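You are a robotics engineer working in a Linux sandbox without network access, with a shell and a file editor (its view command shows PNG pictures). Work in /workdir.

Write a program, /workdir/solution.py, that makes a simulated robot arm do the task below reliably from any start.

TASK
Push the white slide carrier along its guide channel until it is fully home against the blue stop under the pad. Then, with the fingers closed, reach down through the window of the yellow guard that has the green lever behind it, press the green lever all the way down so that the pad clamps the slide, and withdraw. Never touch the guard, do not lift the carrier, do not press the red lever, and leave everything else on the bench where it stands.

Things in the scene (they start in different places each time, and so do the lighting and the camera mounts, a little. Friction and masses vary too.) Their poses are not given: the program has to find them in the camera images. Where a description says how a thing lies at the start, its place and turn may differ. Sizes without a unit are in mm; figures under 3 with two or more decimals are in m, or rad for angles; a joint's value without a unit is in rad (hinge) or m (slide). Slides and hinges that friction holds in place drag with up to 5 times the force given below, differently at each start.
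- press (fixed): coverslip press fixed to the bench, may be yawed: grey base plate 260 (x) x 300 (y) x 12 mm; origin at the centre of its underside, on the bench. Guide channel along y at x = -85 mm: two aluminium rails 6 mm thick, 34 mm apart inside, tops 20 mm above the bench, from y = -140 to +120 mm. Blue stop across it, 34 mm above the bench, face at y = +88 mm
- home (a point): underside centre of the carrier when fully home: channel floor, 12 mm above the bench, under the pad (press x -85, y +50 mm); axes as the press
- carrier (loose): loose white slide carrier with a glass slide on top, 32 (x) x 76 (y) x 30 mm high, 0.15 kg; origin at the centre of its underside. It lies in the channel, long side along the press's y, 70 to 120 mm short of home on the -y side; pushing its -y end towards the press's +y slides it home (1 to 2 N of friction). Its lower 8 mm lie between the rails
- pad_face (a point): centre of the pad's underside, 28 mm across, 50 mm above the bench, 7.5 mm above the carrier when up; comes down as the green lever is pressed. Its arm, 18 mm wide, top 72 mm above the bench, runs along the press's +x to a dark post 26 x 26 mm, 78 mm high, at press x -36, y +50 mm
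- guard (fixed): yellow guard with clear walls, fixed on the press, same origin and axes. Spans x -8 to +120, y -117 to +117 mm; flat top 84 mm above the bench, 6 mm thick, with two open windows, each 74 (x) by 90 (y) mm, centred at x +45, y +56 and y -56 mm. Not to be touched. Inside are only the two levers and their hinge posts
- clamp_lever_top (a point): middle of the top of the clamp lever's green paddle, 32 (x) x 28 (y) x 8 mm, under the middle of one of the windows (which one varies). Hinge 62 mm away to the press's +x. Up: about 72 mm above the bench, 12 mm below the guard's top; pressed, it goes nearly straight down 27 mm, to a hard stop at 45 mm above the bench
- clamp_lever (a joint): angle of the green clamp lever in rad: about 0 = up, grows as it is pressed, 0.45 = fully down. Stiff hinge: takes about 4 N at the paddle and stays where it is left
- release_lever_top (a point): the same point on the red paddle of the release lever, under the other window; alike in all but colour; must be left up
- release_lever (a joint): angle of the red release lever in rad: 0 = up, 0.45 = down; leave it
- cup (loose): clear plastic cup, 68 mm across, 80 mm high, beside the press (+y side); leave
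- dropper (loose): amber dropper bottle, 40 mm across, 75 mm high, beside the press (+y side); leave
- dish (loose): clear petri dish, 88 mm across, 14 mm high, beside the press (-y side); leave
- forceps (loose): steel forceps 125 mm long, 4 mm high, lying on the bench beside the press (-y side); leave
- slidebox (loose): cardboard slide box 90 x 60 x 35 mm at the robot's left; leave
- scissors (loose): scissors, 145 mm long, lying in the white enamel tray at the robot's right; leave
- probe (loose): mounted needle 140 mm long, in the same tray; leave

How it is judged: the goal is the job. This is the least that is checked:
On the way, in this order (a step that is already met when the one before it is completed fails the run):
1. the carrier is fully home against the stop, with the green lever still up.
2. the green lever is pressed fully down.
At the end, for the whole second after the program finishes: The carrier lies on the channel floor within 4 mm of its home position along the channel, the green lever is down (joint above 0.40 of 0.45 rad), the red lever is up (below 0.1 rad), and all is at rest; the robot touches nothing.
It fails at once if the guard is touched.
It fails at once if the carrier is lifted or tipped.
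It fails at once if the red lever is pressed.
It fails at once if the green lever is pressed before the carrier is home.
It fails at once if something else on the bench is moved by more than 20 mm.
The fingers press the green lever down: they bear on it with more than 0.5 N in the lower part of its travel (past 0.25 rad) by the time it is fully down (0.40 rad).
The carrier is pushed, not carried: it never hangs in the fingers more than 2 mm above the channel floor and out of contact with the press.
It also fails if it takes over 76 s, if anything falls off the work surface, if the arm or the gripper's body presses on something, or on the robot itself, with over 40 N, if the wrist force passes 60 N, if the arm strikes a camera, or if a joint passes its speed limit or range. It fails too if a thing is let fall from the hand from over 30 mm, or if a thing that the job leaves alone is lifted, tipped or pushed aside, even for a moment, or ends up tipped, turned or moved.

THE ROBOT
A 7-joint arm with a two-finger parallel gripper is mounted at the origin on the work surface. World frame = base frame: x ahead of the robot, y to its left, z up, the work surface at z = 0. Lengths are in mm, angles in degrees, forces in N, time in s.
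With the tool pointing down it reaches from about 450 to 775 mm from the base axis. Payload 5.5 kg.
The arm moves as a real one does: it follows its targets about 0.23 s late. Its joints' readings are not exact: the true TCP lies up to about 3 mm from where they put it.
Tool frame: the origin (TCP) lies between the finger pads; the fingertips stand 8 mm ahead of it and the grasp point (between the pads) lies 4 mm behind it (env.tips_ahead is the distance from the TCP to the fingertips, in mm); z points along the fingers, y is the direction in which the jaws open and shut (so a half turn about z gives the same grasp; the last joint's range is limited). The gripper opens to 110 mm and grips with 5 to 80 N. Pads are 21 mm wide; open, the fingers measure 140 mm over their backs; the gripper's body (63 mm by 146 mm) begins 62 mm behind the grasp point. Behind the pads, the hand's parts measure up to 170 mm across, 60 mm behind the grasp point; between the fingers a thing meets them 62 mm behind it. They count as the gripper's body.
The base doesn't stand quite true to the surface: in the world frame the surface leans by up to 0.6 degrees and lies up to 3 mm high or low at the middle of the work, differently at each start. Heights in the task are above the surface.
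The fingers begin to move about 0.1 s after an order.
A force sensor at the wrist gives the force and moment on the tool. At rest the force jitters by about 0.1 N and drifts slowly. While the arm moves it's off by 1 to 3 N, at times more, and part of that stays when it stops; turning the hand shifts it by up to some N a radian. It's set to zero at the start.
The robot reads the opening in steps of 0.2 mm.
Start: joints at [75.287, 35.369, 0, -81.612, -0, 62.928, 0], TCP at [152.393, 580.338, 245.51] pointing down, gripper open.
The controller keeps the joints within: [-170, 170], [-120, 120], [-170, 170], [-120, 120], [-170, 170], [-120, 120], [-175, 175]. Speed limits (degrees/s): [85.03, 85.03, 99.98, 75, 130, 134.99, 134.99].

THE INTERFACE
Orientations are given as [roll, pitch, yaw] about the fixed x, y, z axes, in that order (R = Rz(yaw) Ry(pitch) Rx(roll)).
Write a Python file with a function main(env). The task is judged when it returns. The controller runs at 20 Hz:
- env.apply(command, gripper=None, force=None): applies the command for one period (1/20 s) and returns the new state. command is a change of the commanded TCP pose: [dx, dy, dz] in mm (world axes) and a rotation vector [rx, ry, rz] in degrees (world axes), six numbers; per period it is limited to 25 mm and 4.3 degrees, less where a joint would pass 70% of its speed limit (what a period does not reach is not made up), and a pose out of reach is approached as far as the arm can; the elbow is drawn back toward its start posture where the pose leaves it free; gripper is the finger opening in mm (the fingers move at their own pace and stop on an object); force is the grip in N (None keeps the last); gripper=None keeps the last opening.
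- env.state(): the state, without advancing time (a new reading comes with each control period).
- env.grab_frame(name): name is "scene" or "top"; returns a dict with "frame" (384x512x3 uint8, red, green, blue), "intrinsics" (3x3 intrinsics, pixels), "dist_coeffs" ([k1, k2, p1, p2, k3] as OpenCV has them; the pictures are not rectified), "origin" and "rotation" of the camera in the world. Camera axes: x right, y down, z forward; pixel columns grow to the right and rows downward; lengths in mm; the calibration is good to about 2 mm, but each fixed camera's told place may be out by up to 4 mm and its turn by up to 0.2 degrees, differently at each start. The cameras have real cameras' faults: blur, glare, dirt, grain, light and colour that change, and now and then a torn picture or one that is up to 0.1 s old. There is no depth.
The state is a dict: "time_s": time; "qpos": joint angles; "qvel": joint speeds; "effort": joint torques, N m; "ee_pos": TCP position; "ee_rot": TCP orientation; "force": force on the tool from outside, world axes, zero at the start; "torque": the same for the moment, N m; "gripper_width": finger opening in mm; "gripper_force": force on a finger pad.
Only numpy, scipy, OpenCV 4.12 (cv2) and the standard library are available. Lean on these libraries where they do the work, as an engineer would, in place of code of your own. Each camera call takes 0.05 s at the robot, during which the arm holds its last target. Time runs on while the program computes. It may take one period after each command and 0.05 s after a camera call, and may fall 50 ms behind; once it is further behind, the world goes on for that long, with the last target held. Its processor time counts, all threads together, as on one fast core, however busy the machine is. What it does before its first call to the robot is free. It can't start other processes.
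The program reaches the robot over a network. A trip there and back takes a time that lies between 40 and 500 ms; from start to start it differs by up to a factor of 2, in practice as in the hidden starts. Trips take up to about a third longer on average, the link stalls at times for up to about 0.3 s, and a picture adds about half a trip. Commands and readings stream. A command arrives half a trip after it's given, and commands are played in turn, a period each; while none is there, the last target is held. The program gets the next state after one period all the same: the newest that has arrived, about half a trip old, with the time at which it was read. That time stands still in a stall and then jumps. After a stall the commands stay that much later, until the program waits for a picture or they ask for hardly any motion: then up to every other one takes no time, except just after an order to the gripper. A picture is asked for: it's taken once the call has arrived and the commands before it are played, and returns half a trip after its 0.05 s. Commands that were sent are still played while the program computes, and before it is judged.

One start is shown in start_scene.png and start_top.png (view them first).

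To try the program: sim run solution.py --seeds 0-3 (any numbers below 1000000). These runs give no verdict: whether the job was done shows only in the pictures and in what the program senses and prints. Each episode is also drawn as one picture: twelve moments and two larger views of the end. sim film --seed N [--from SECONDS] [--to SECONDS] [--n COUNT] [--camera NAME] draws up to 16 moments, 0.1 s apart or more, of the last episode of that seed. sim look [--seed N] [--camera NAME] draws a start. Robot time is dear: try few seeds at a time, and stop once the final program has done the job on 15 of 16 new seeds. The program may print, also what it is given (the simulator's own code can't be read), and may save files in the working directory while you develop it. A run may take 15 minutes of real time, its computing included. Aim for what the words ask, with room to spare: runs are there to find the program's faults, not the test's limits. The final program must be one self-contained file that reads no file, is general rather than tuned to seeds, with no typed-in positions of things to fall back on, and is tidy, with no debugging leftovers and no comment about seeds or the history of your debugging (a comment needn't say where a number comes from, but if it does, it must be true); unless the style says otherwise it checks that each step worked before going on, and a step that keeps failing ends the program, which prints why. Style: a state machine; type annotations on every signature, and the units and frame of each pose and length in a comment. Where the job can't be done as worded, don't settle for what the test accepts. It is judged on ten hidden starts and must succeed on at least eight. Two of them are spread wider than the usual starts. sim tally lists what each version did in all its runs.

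View /workdir/start_scene.png

View /workdir/start_top.png

```bash
cd /workdir; ls -la; sim --help; sim run --help; sim look --help; sim film --help; python3 -c "import matplotlib, PIL"; nproc
```

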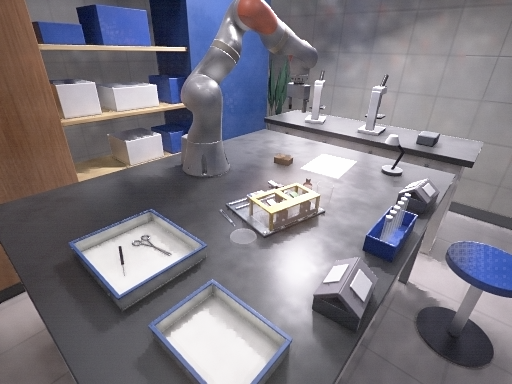

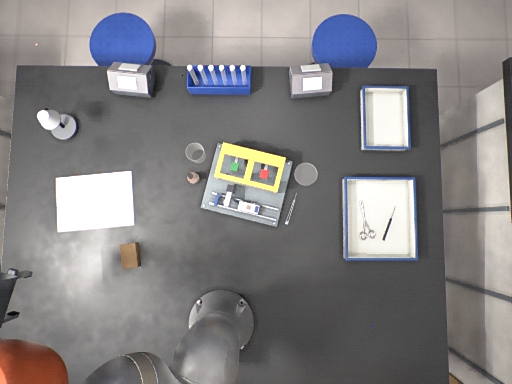

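```text
total 540
drwxr-xr-x  3 agent agent   4096 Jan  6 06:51 .
drwxr-xr-x 23 root  root    4096 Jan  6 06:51 ..
drwxr-xr-x  2 agent agent   4096 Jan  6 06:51 pics
-rw-r--r--  1 agent agent 285924 Jan  1  1970 start_scene.png
-rw-r--r--  1 agent agent 253086 Jan  1  1970 start_top.png
usage: sim [-h] {run,look,film,tally} ...

positional arguments:
  {run,look,film,tally}

options:
  -h, --help            show this help message and exit
usage: sim run [-h] [--seeds SEEDS] [--film] program

positional arguments:
  program

options:
  -h, --help     show this help message and exit
  --seeds SEEDS
  --film
usage: sim look [-h] [--seed SEED] [--camera CAMERA]

options:
  -h, --help       show this help message and exit
  --seed SEED
  --camera CAMERA
usage: sim film [-h] [--seed SEED] [--from START] [--to STOP] [--n N]
                [--camera CAMERA]

options:
  -h, --help       show this help message and exit
  --seed SEED
  --from START
  --to STOP
  --n N
  --camera CAMERA
4
Traceback (most recent call last):
  File "<string>", line 1, in <module>
    import matplotlib, PIL
ModuleNotFoundError: No module named 'matplotlib'
```

```bash
cd /workdir; mkdir -p data; cat > grab.py <<'E'
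import numpy as np, pickle, time, os
def main(env):
    s=env.state(); print(s, env.tips_ahead, [a for a in dir(env) if not a.startswith('_')])
    out={'top':[], 'scene':[]}
    for i in range(5):
        for n in out: out[n].append(env.grab_frame(n))
    print(env.state()['time_s'])
    for n in out:
        print({k:v for k,v in out[n][0].items() if k!='frame'})
    k=len(os.listdir('data'))
    pickle.dump(out,open(f'data/g{k}_{int(out["top"][0]["frame"].sum())}.pkl','wb'))
E
time sim run grab.py --seeds 0-7; ls data pics; sim tally
```

```text
seed 0: ran (5.13 s)
  peaks (forces smoothed over 0.04 s; joint_speed as a share of its limit): {'wrist_N': 0.02, 'joint_speed': 0.0}
  printed:
    {'time_s': 0.0, 'qpos': array([ 7.52852964e+01,  3.53679381e+01,  2.61035959e-03, -8.16115676e+01,
           -2.52836488e-07,  6.29244322e+01,  2.56778912e-03]), 'qvel': array([-0.22020362, -0.08591557, -0.2091324 , -0.0094143 ,  0.10205039,
            0.29232841,  0.02322072]), 'effort': array([-1.18712260e-01, -6.01855897e+01, -5.78259216e-01,  2.46197261e+01,
           -6.53933838e-01,  2.33896165e-02,  1.24967789e-02]), 'ee_pos': array([152.38834236, 580.3627339 , 245.52144885]), 'ee_rot': array([ 1.79998485e+02,  9.60620569e-02, -1.04715145e+02]), 'force': array([0., 0., 0.]), 'torque': array([-0.00146493, -0.00094757, -0.00220349]), 'gripper_force': 0.0, 'gripper_width': 110.432} 8.0 ['Unreachable', 'apply', 'grab_frame', 'state', 'tips_ahead']
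    3.7333
    {'intrinsics': array([[314.16 ,   0.   , 259.564],
           [  0.   , 313.648, 193.812],
           [  0.   ,   0.   ,   1.   ]]), 'dist_coeffs': array([-5.397e-02,  6.045e-02, -7.000e-05,  4.300e-04, -1.970e-02]), 'origin': array([ 371.35280736, -167.09135226, 1223.39957658]), 'rotation': array([-174.26955001,    0.33635963,  -89.28403427])}
    {'intrinsics': array([[278.93333333,   0.        , 255.76666667],
           [  0.        , 278.93333333, 191.76666667],
           [  0.        ,   0.        ,   1.        ]]), 'dist_coeffs': array([0., 0., 0., 0., 0.]), 'origin': array([1065.56821508, -887.80252405,  580.56681442]), 'rotation': array([-118.83983431,   -0.45674851,   39.22024884])}
seed 1: ran (5.52 s)
  peaks (forces smoothed over 0.04 s; joint_speed as a share of its limit): {'wrist_N': 0.03, 'joint_speed': 0.0}
  printed:
    {'time_s': 0.0, 'qpos': array([ 7.52869414e+01,  3.53694421e+01,  3.09730997e-04, -8.16132065e+01,
            4.61549857e-04,  6.29287607e+01, -6.86159471e-04]), 'qvel': array([-0.19358873, -0.00819799,  0.24171459,  0.20900071,  0.13268521,
            0.2020246 ,  0.09661188]), 'effort': array([-4.95436711e-01, -5.99009044e+01, -7.50923541e-01,  2.47632309e+01,
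           -6.63448569e-01,  1.42614357e-03,  1.23119238e-02]), 'ee_pos': array([152.3819749 , 580.32626484, 245.49545554]), 'ee_rot': array([ 1.79999410e+02,  8.85906503e-02, -1.04712330e+02]), 'force': array([0., 0., 0.]), 'torque': array([ 0.00217442, -0.00497498,  0.0014719 ]), 'gripper_force': 0.0, 'gripper_width': 110.432} 8.0 ['Unreachable', 'apply', 'grab_frame', 'state', 'tips_ahead']
    4.0833
    {'intrinsics': array([[314.16 ,   0.   , 259.564],
           [  0.   , 313.648, 193.812],
           [  0.   ,   0.   ,   1.   ]]), 'dist_coeffs': array([-5.397e-02,  6.045e-02, -7.000e-05,  4.300e-04, -1.970e-02]), 'origin': array([ 382.94570868, -139.70150875, 1205.00585173]), 'rotation': array([-174.57056357,   -1.56296533,  -89.17314534])}
    {'intrinsics': array([[278.93333333,   0.        , 255.76666667],
           [  0.        , 278.93333333, 191.76666667],
           [  0.        ,   0.        ,   1.        ]]), 'dist_coeffs': array([0., 0., 0., 0., 0.]), 'origin': array([1053.5743927 , -864.07636148,  580.01787696]), 'rotation': array([-120.51180591,    1.39669381,   37.4771986 ])}
seed 2: ran (5.08 s)
  peaks (forces smoothed over 0.04 s; joint_speed as a share of its limit): {'wrist_N': 0.03, 'joint_speed': 0.0}
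  printed:
    {'time_s': 0.0, 'qpos': array([ 7.52891554e+01,  3.53694983e+01,  1.35876416e-03, -8.16117171e+01,
           -1.32627946e-03,  6.29300834e+01,  4.08387578e-04]), 'qvel': array([ 0.1441789 ,  0.09703221,  0.13800847, -0.14781069,  0.11208106,
            0.07480549,  0.03240212]), 'effort': array([-2.76098316e-02, -6.02464418e+01, -5.48625987e-01,  2.45900001e+01,
           -6.45317501e-01,  3.04349151e-02, -2.17586370e-03]), 'ee_pos': array([152.35848823, 580.33802224, 245.50413415]), 'ee_rot': array([-1.79999605e+02,  8.87012043e-02, -1.04709543e+02]), 'force': array([0., 0., 0.]), 'torque': array([ 0.00054762,  0.00285697, -0.00155601]), 'gripper_force': 0.0, 'gripper_width': 110.432} 8.0 ['Unreachable', 'apply', 'grab_frame', 'state', 'tips_ahead']
    3.6417
    {'intrinsics': array([[314.16 ,   0.   , 259.564],
           [  0.   , 313.648, 193.812],
           [  0.   ,   0.   ,   1.   ]]), 'dist_coeffs': array([-5.397e-02,  6.045e-02, -7.000e-05,  4.300e-04, -1.970e-02]), 'origin': array([ 366.91548213, -176.40910256, 1202.30993854]), 'rotation': array([-174.40787932,    2.12794502,  -89.84403676])}
    {'intrinsics': array([[278.93333333,   0.        , 255.76666667],
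           [  0.        , 278.93333333, 191.76666667],
           [  0.        ,   0.        ,   1.        ]]), 'dist_coeffs': array([0., 0., 0., 0., 0.]), 'origin': array([1037.6123542 , -863.93078428,  574.03935711]), 'rotation': array([-118.39170526,   -1.07294617,   37.77852805])}
seed 3: ran (4.61 s)
  peaks (forces smoothed over 0.04 s; joint_speed as a share of its limit): {'wrist_N': 0.03, 'joint_speed': 0.0}
  printed:
    {'time_s': 0.0, 'qpos': array([ 7.52875526e+01,  3.53692001e+01, -2.75987562e-04, -8.16119068e+01,
            2.67720959e-03,  6.29279166e+01,  9.26984294e-04]), 'qvel': array([ 0.0162446 ,  0.12100001, -0.03942835, -0.1397875 , -0.00705518,
           -0.15949186,  0.00622159]), 'effort': array([ 5.23629568e-01, -6.01758633e+01, -2.76843043e-01,  2.46067134e+01,
           -6.18963029e-01,  3.21944625e-02,  1.51680309e-02]), 'ee_pos': array([152.37588832, 580.34327796, 245.50609173]), 'ee_rot': array([ 1.79997772e+02,  9.09764503e-02, -1.04714818e+02]), 'force': array([0., 0., 0.]), 'torque': array([-0.00144717, -0.00201183, -0.00307644]), 'gripper_force': 0.0, 'gripper_width': 110.432} 8.0 ['Unreachable', 'apply', 'grab_frame', 'state', 'tips_ahead']
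    3.2167
    {'intrinsics': array([[314.16 ,   0.   , 259.564],
           [  0.   , 313.648, 193.812],
           [  0.   ,   0.   ,   1.   ]]), 'dist_coeffs': array([-5.397e-02,  6.045e-02, -7.000e-05,  4.300e-04, -1.970e-02]), 'origin': array([ 385.91963049, -175.25766963, 1233.21342569]), 'rotation': array([-176.01768608,    0.51865009,  -89.14468783])}
    {'intrinsics': array([[278.93333333,   0.        , 255.76666667],
           [  0.        , 278.93333333, 191.76666667],
           [  0.        ,   0.        ,   1.        ]]), 'dist_coeffs': array([0., 0., 0., 0., 0.]), 'origin': array([1049.23507622, -862.26189248,  580.33212679]), 'rotation': array([-118.89257651,   -0.37714881,   38.78869852])}
seed 4: ran (4.45 s)
  peaks (forces smoothed over 0.04 s; joint_speed as a share of its limit): {'wrist_N': 0.03, 'joint_speed': 0.0}
  printed:
    {'time_s': 0.0, 'qpos': array([ 7.52873299e+01,  3.53695115e+01,  8.98694116e-04, -8.16105904e+01,
            8.01405228e-04,  6.29277943e+01, -2.63561745e-03]), 'qvel': array([-0.06248798, -0.10085204, -0.10684834,  0.04500455,  0.08160682,
           -0.05011473, -0.0014248 ]), 'effort': array([-3.34289632e-01, -5.99067634e+01, -6.91708445e-01,  2.47586321e+01,
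           -6.70666217e-01,  1.31546259e-02, -5.47648371e-03]), 'ee_pos': array([152.37755313, 580.35366063, 245.5110321 ]), 'ee_rot': array([ 1.79998770e+02,  9.21039170e-02, -1.04709667e+02]), 'force': array([0., 0., 0.]), 'torque': array([ 0.00571423, -0.0041042 ,  0.00613643]), 'gripper_force': 0.0, 'gripper_width': 110.432} 8.0 ['Unreachable', 'apply', 'grab_frame', 'state', 'tips_ahead']
    3.0667
    {'intrinsics': array([[314.16 ,   0.   , 259.564],
           [  0.   , 313.648, 193.812],
           [  0.   ,   0.   ,   1.   ]]), 'dist_coeffs': array([-5.397e-02,  6.045e-02, -7.000e-05,  4.300e-04, -1.970e-02]), 'origin': array([ 396.48496676, -167.07450631, 1232.46239253]), 'rotation': array([-1.74665324e+02,  4.29949128e-02, -9.14867325e+01])}
    {'intrinsics': array([[278.93333333,   0.        , 255.76666667],
           [  0.        , 278.93333333, 191.76666667],
           [  0.        ,   0.        ,   1.        ]]), 'dist_coeffs': array([0., 0., 0., 0., 0.]), 'origin': array([1082.06293536, -868.32824458,  572.45831991]), 'rotation': array([-116.99610446,   -0.54117102,   41.39780199])}
seed 5: ran (4.45 s)
  peaks (forces smoothed over 0.04 s; joint_speed as a share of its limit): {'wrist_N': 0.03, 'joint_speed': 0.0}
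  printed:
    {'time_s': 0.0, 'qpos': array([ 7.52876798e+01,  3.53677692e+01,  4.72400373e-04, -8.16144211e+01,
            1.11439345e-03,  6.29257222e+01, -3.13905003e-03]), 'qvel': array([-0.1124932 , -0.20388471,  0.07476017, -0.00445937,  0.09839385,
           -0.24669184, -0.12448982]), 'effort': array([-1.54331872e-01, -6.02992935e+01, -6.02461967e-01,  2.45538604e+01,
           -6.60830312e-01,  3.08083035e-02,  1.80975997e-02]), 'ee_pos': array([152.372366  , 580.33733417, 245.50543156]), 'ee_rot': array([ 1.79998739e+02,  9.20875201e-02, -1.04709304e+02]), 'force': array([0., 0., 0.]), 'torque': array([-0.00048292,  0.00129262,  0.00207208]), 'gripper_force': 0.0, 'gripper_width': 110.432} 8.0 ['Unreachable', 'apply', 'grab_frame', 'state', 'tips_ahead']
    3.075
    {'intrinsics': array([[314.16 ,   0.   , 259.564],
           [  0.   , 313.648, 193.812],
           [  0.   ,   0.   ,   1.   ]]), 'dist_coeffs': array([-5.397e-02,  6.045e-02, -7.000e-05,  4.300e-04, -1.970e-02]), 'origin': array([ 376.00462901, -171.27170358, 1235.03279845]), 'rotation': array([-1.74864275e+02,  1.55731988e-01, -9.03184711e+01])}
    {'intrinsics': array([[278.93333333,   0.        , 255.76666667],
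           [  0.        , 278.93333333, 191.76666667],
           [  0.        ,   0.        ,   1.        ]]), 'dist_coeffs': array([0., 0., 0., 0., 0.]), 'origin': array([1076.79058511, -869.582948  ,  572.36220753]), 'rotation': array([-118.0103846 ,   -0.20913166,   39.36102467])}
seed 6: ran (5.58 s)
  peaks (forces smoothed over 0.04 s; joint_speed as a share of its limit): {'wrist_N': 0.03, 'joint_speed': 0.0}
  printed:
    {'time_s': 0.0, 'qpos': array([ 7.52851482e+01,  3.53674961e+01,  4.16492089e-04, -8.16126093e+01,
           -1.87616660e-03,  6.29297996e+01, -2.99031543e-04]), 'qvel': array([ 0.0218303 , -0.09338593, -0.08527373,  0.0864708 ,  0.05377031,
            0.00056753,  0.01761029]), 'effort': array([-4.47934274e-01, -5.99860779e+01, -7.43149372e-01,  2.47093896e+01,
           -6.84543050e-01,  1.25992778e-02,  2.73417882e-03]), 'ee_pos': array([152.40974528, 580.32275286, 245.51954634]), 'ee_rot': array([-1.79998569e+02,  9.00949418e-02, -1.04713360e+02]), 'force': array([0., 0., 0.]), 'torque': array([0.00251394, 0.00091485, 0.00116598]), 'gripper_force': 0.0, 'gripper_width': 110.432} 8.0 ['Unreachable', 'apply', 'grab_frame', 'state', 'tips_ahead']
    4.1667
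    {'intrinsics': array([[314.16 ,   0.   , 259.564],
           [  0.   , 313.648, 193.812],
           [  0.   ,   0.   ,   1.   ]]), 'dist_coeffs': array([-5.397e-02,  6.045e-02, -7.000e-05,  4.300e-04, -1.970e-02]), 'origin': array([ 377.03780936, -158.34890954, 1204.50037845]), 'rotation': array([-173.69786505,   -0.58372685,  -88.98406155])}
    {'intrinsics': array([[278.93333333,   0.        , 255.76666667],
           [  0.        , 278.93333333, 191.76666667],
           [  0.        ,   0.        ,   1.        ]]), 'dist_coeffs': array([0., 0., 0., 0., 0.]), 'origin': array([1071.2325381 , -859.30365686,  584.35679897]), 'rotation': array([-119.22385191,   -0.54245688,   40.82647731])}
seed 7: ran (5.46 s)
  peaks (forces smoothed over 0.04 s; joint_speed as a share of its limit): {'wrist_N': 0.03, 'joint_speed': 0.0}
  printed:
    {'time_s': 0.0, 'qpos': array([ 7.52857528e+01,  3.53695662e+01,  5.78858829e-05, -8.16150438e+01,
            8.20168150e-04,  6.29262693e+01, -3.84475447e-04]), 'qvel': array([ 0.0115788 ,  0.0165479 ,  0.1835002 , -0.12314562,  0.07432011,
            0.11080336, -0.07898467]), 'effort': array([ 1.52528688e-01, -6.03198877e+01, -4.83793058e-01,  2.45755754e+01,
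           -6.44322654e-01,  2.12103202e-02,  1.35272070e-02]), 'ee_pos': array([152.3941473 , 580.32004699, 245.48273008]), 'ee_rot': array([ 1.79999236e+02,  8.91206663e-02, -1.04714189e+02]), 'force': array([0., 0., 0.]), 'torque': array([-0.0030687 ,  0.00205506,  0.0055673 ]), 'gripper_force': 0.0, 'gripper_width': 110.432} 8.0 ['Unreachable', 'apply', 'grab_frame', 'state', 'tips_ahead']
    4.05
    {'intrinsics': array([[314.16 ,   0.   , 259.564],
           [  0.   , 313.648, 193.812],
           [  0.   ,   0.   ,   1.   ]]), 'dist_coeffs': array([-5.397e-02,  6.045e-02, -7.000e-05,  4.300e-04, -1.970e-02]), 'origin': array([ 352.65634152, -169.94715814, 1212.88671139]), 'rotation': array([-173.138427  ,    1.22773268,  -88.34259323])}
    {'intrinsics': array([[278.93333333,   0.        , 255.76666667],
           [  0.        , 278.93333333, 191.76666667],
           [  0.        ,   0.        ,   1.        ]]), 'dist_coeffs': array([0., 0., 0., 0., 0.]), 'origin': array([1038.54442126, -884.29205598,  556.60675272]), 'rotation': array([-118.59520347,    1.00858589,   36.63659509])}
8 run
data:
g0_68184794.pkl
g1_64033464.pkl
g2_73213205.pkl
g3_72997424.pkl
g4_70527802.pkl
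g5_88557073.pkl
g6_66938719.pkl
g7_71191631.pkl

pics:
version 1, grab.py: 8 runs, on seeds 0-7; peak wrist force 0 N, highest fall 0 mm, largest shift of a thing to be left alone 0 mm
The program as it stands hasn't run.

real	0m25.784s
user	0m0.028s
sys	0m0.008s
```

```bash
cd /workdir; cat > v.py <<'E'
import numpy as np, pickle, glob, cv2
from scipy.spatial.transform import Rotation as R
def proj(c,P):
    Rm=R.from_euler('xyz',c['rotation'],degrees=True).as_matrix()
    return cv2.projectPoints((np.atleast_2d(P)-c['origin'])@Rm,np.zeros(3),np.zeros(3),c['intrinsics'],c['dist_coeffs'])[0][:,0]
for n in ['top','scene']:
    T=[]
    for f in sorted(glob.glob('data/g*.pkl')):
        d=pickle.load(open(f,'rb'))[n]
        im=np.median([x['frame'] for x in d],0).astype(np.uint8)
        u,v=proj(d[0],np.array([570,0,30.]))[0].astype(int)
        T.append(cv2.resize(im[v-75:v+75,u-75:u+75,::-1],None,fx=3.3,fy=3.3,interpolation=cv2.INTER_CUBIC))
    cv2.imwrite(f'm_{n}.png',np.vstack([np.hstack(T[:4]),np.hstack(T[4:8])]))
E
python3 v.py
```

View /workdir/m_top.png

View /workdir/m_scene.png

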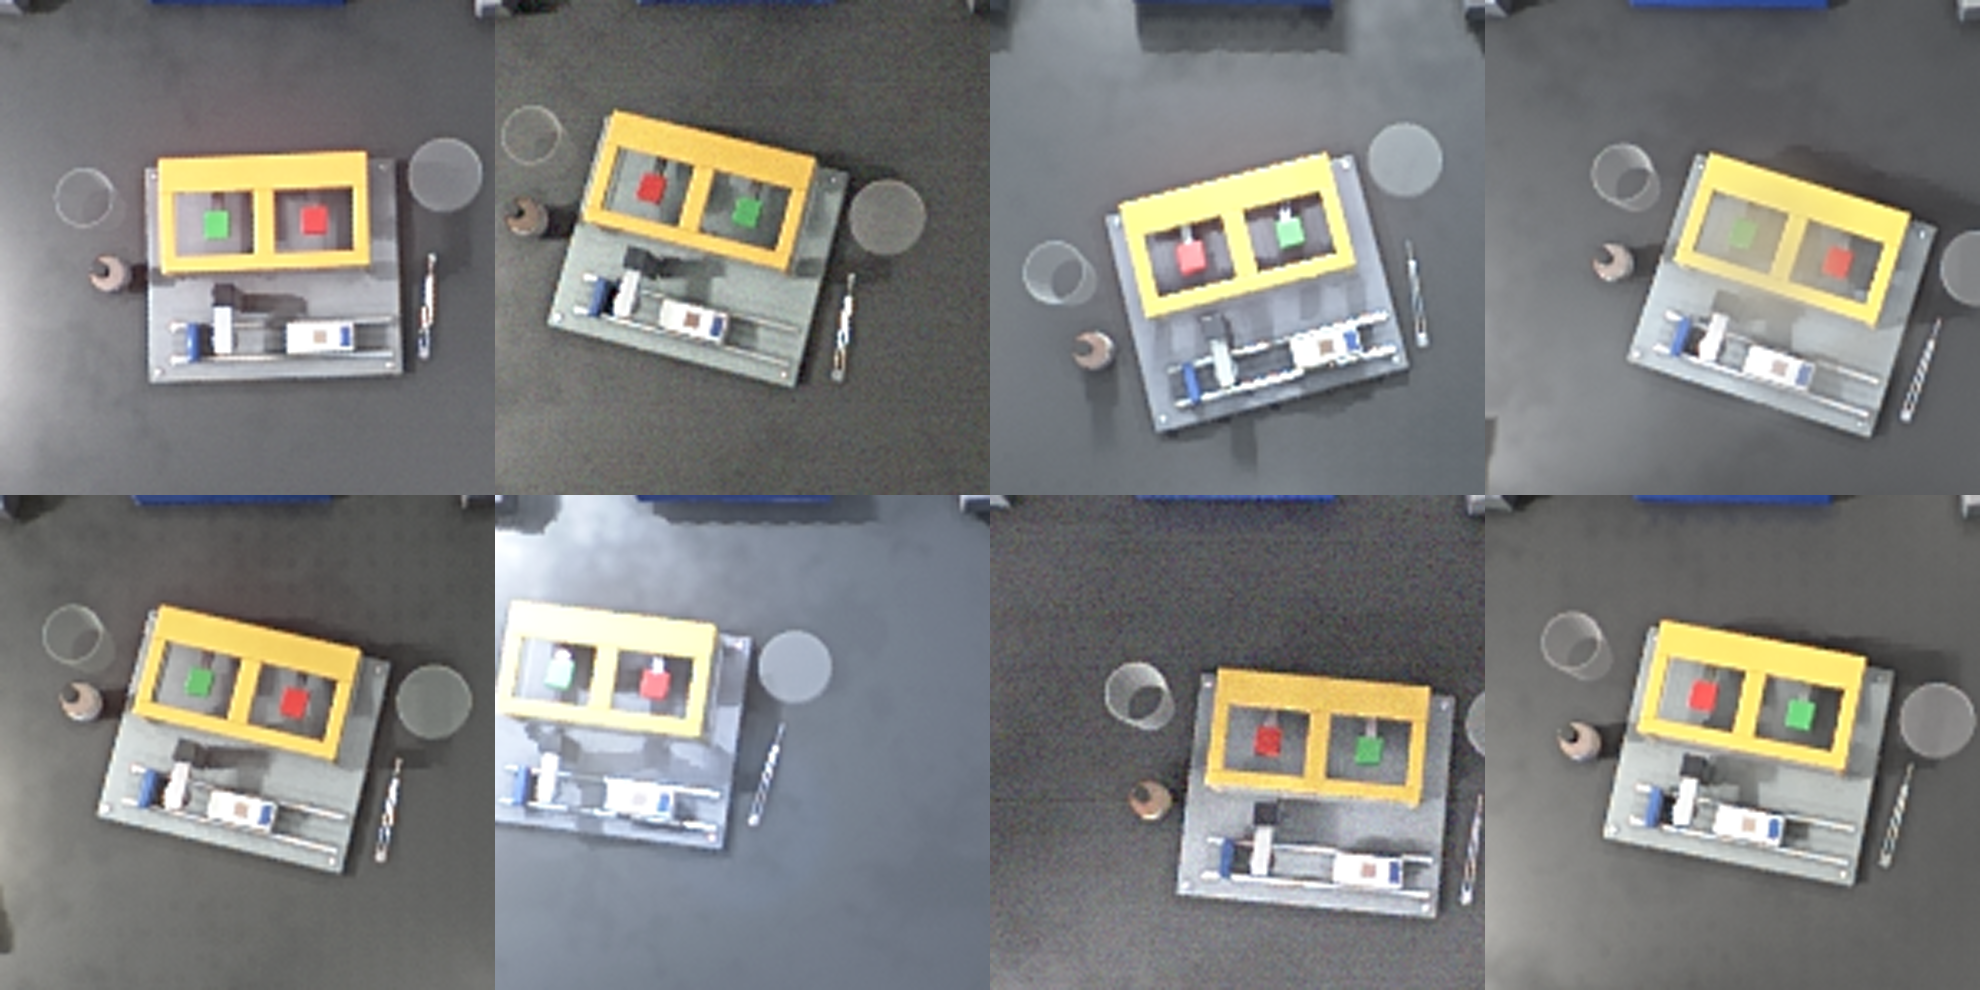

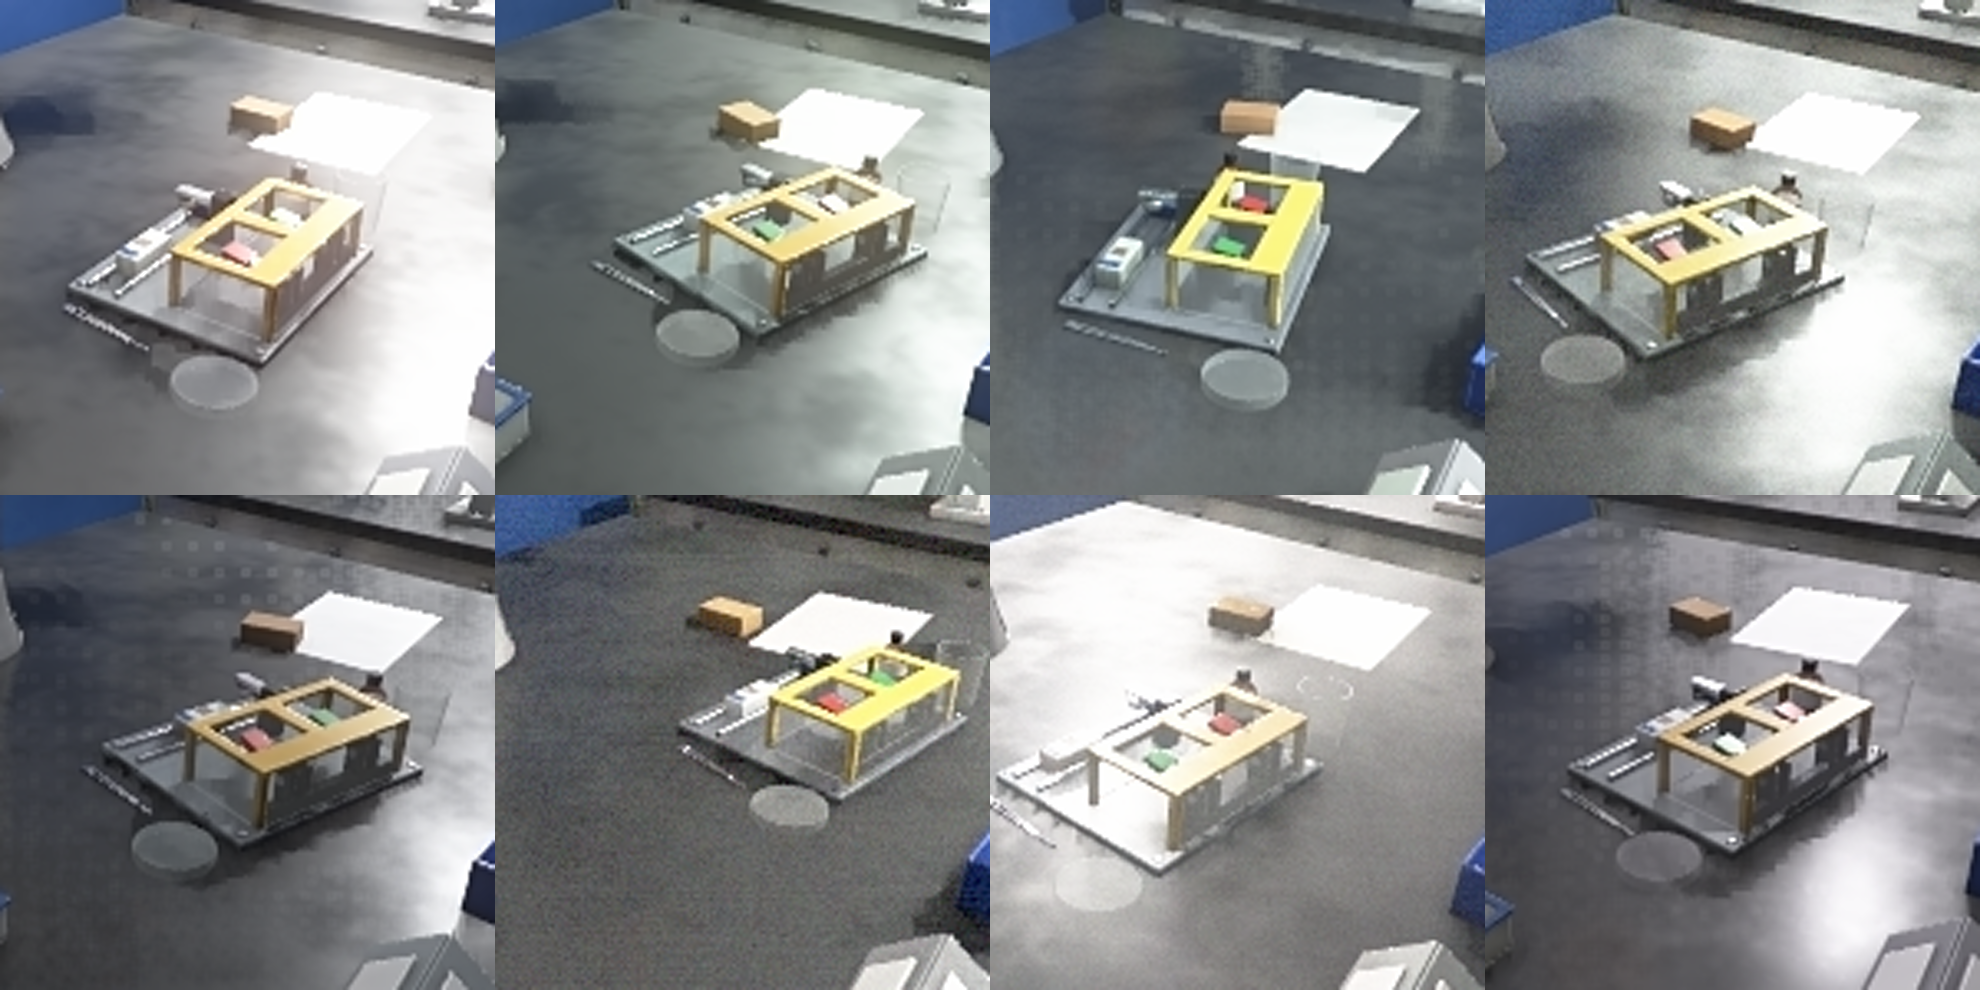

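```bash
cd /workdir; time sim look --seed 100 --camera top; ls pics; python3 -c "
import cv2,glob
for f in glob.glob('pics/*'): print(f,cv2.imread(f).shape)"; sim tally
```

```text
picture: /workdir/pics/look_1.png
look_1.png
pics/look_1.png (384, 512, 3)
version 1, grab.py: 8 runs, on seeds 0-7; peak wrist force 0 N, highest fall 0 mm, largest shift of a thing to be left alone 0 mm
The program as it stands hasn't run.

real	0m3.567s
user	0m0.031s
sys	0m0.014s
```

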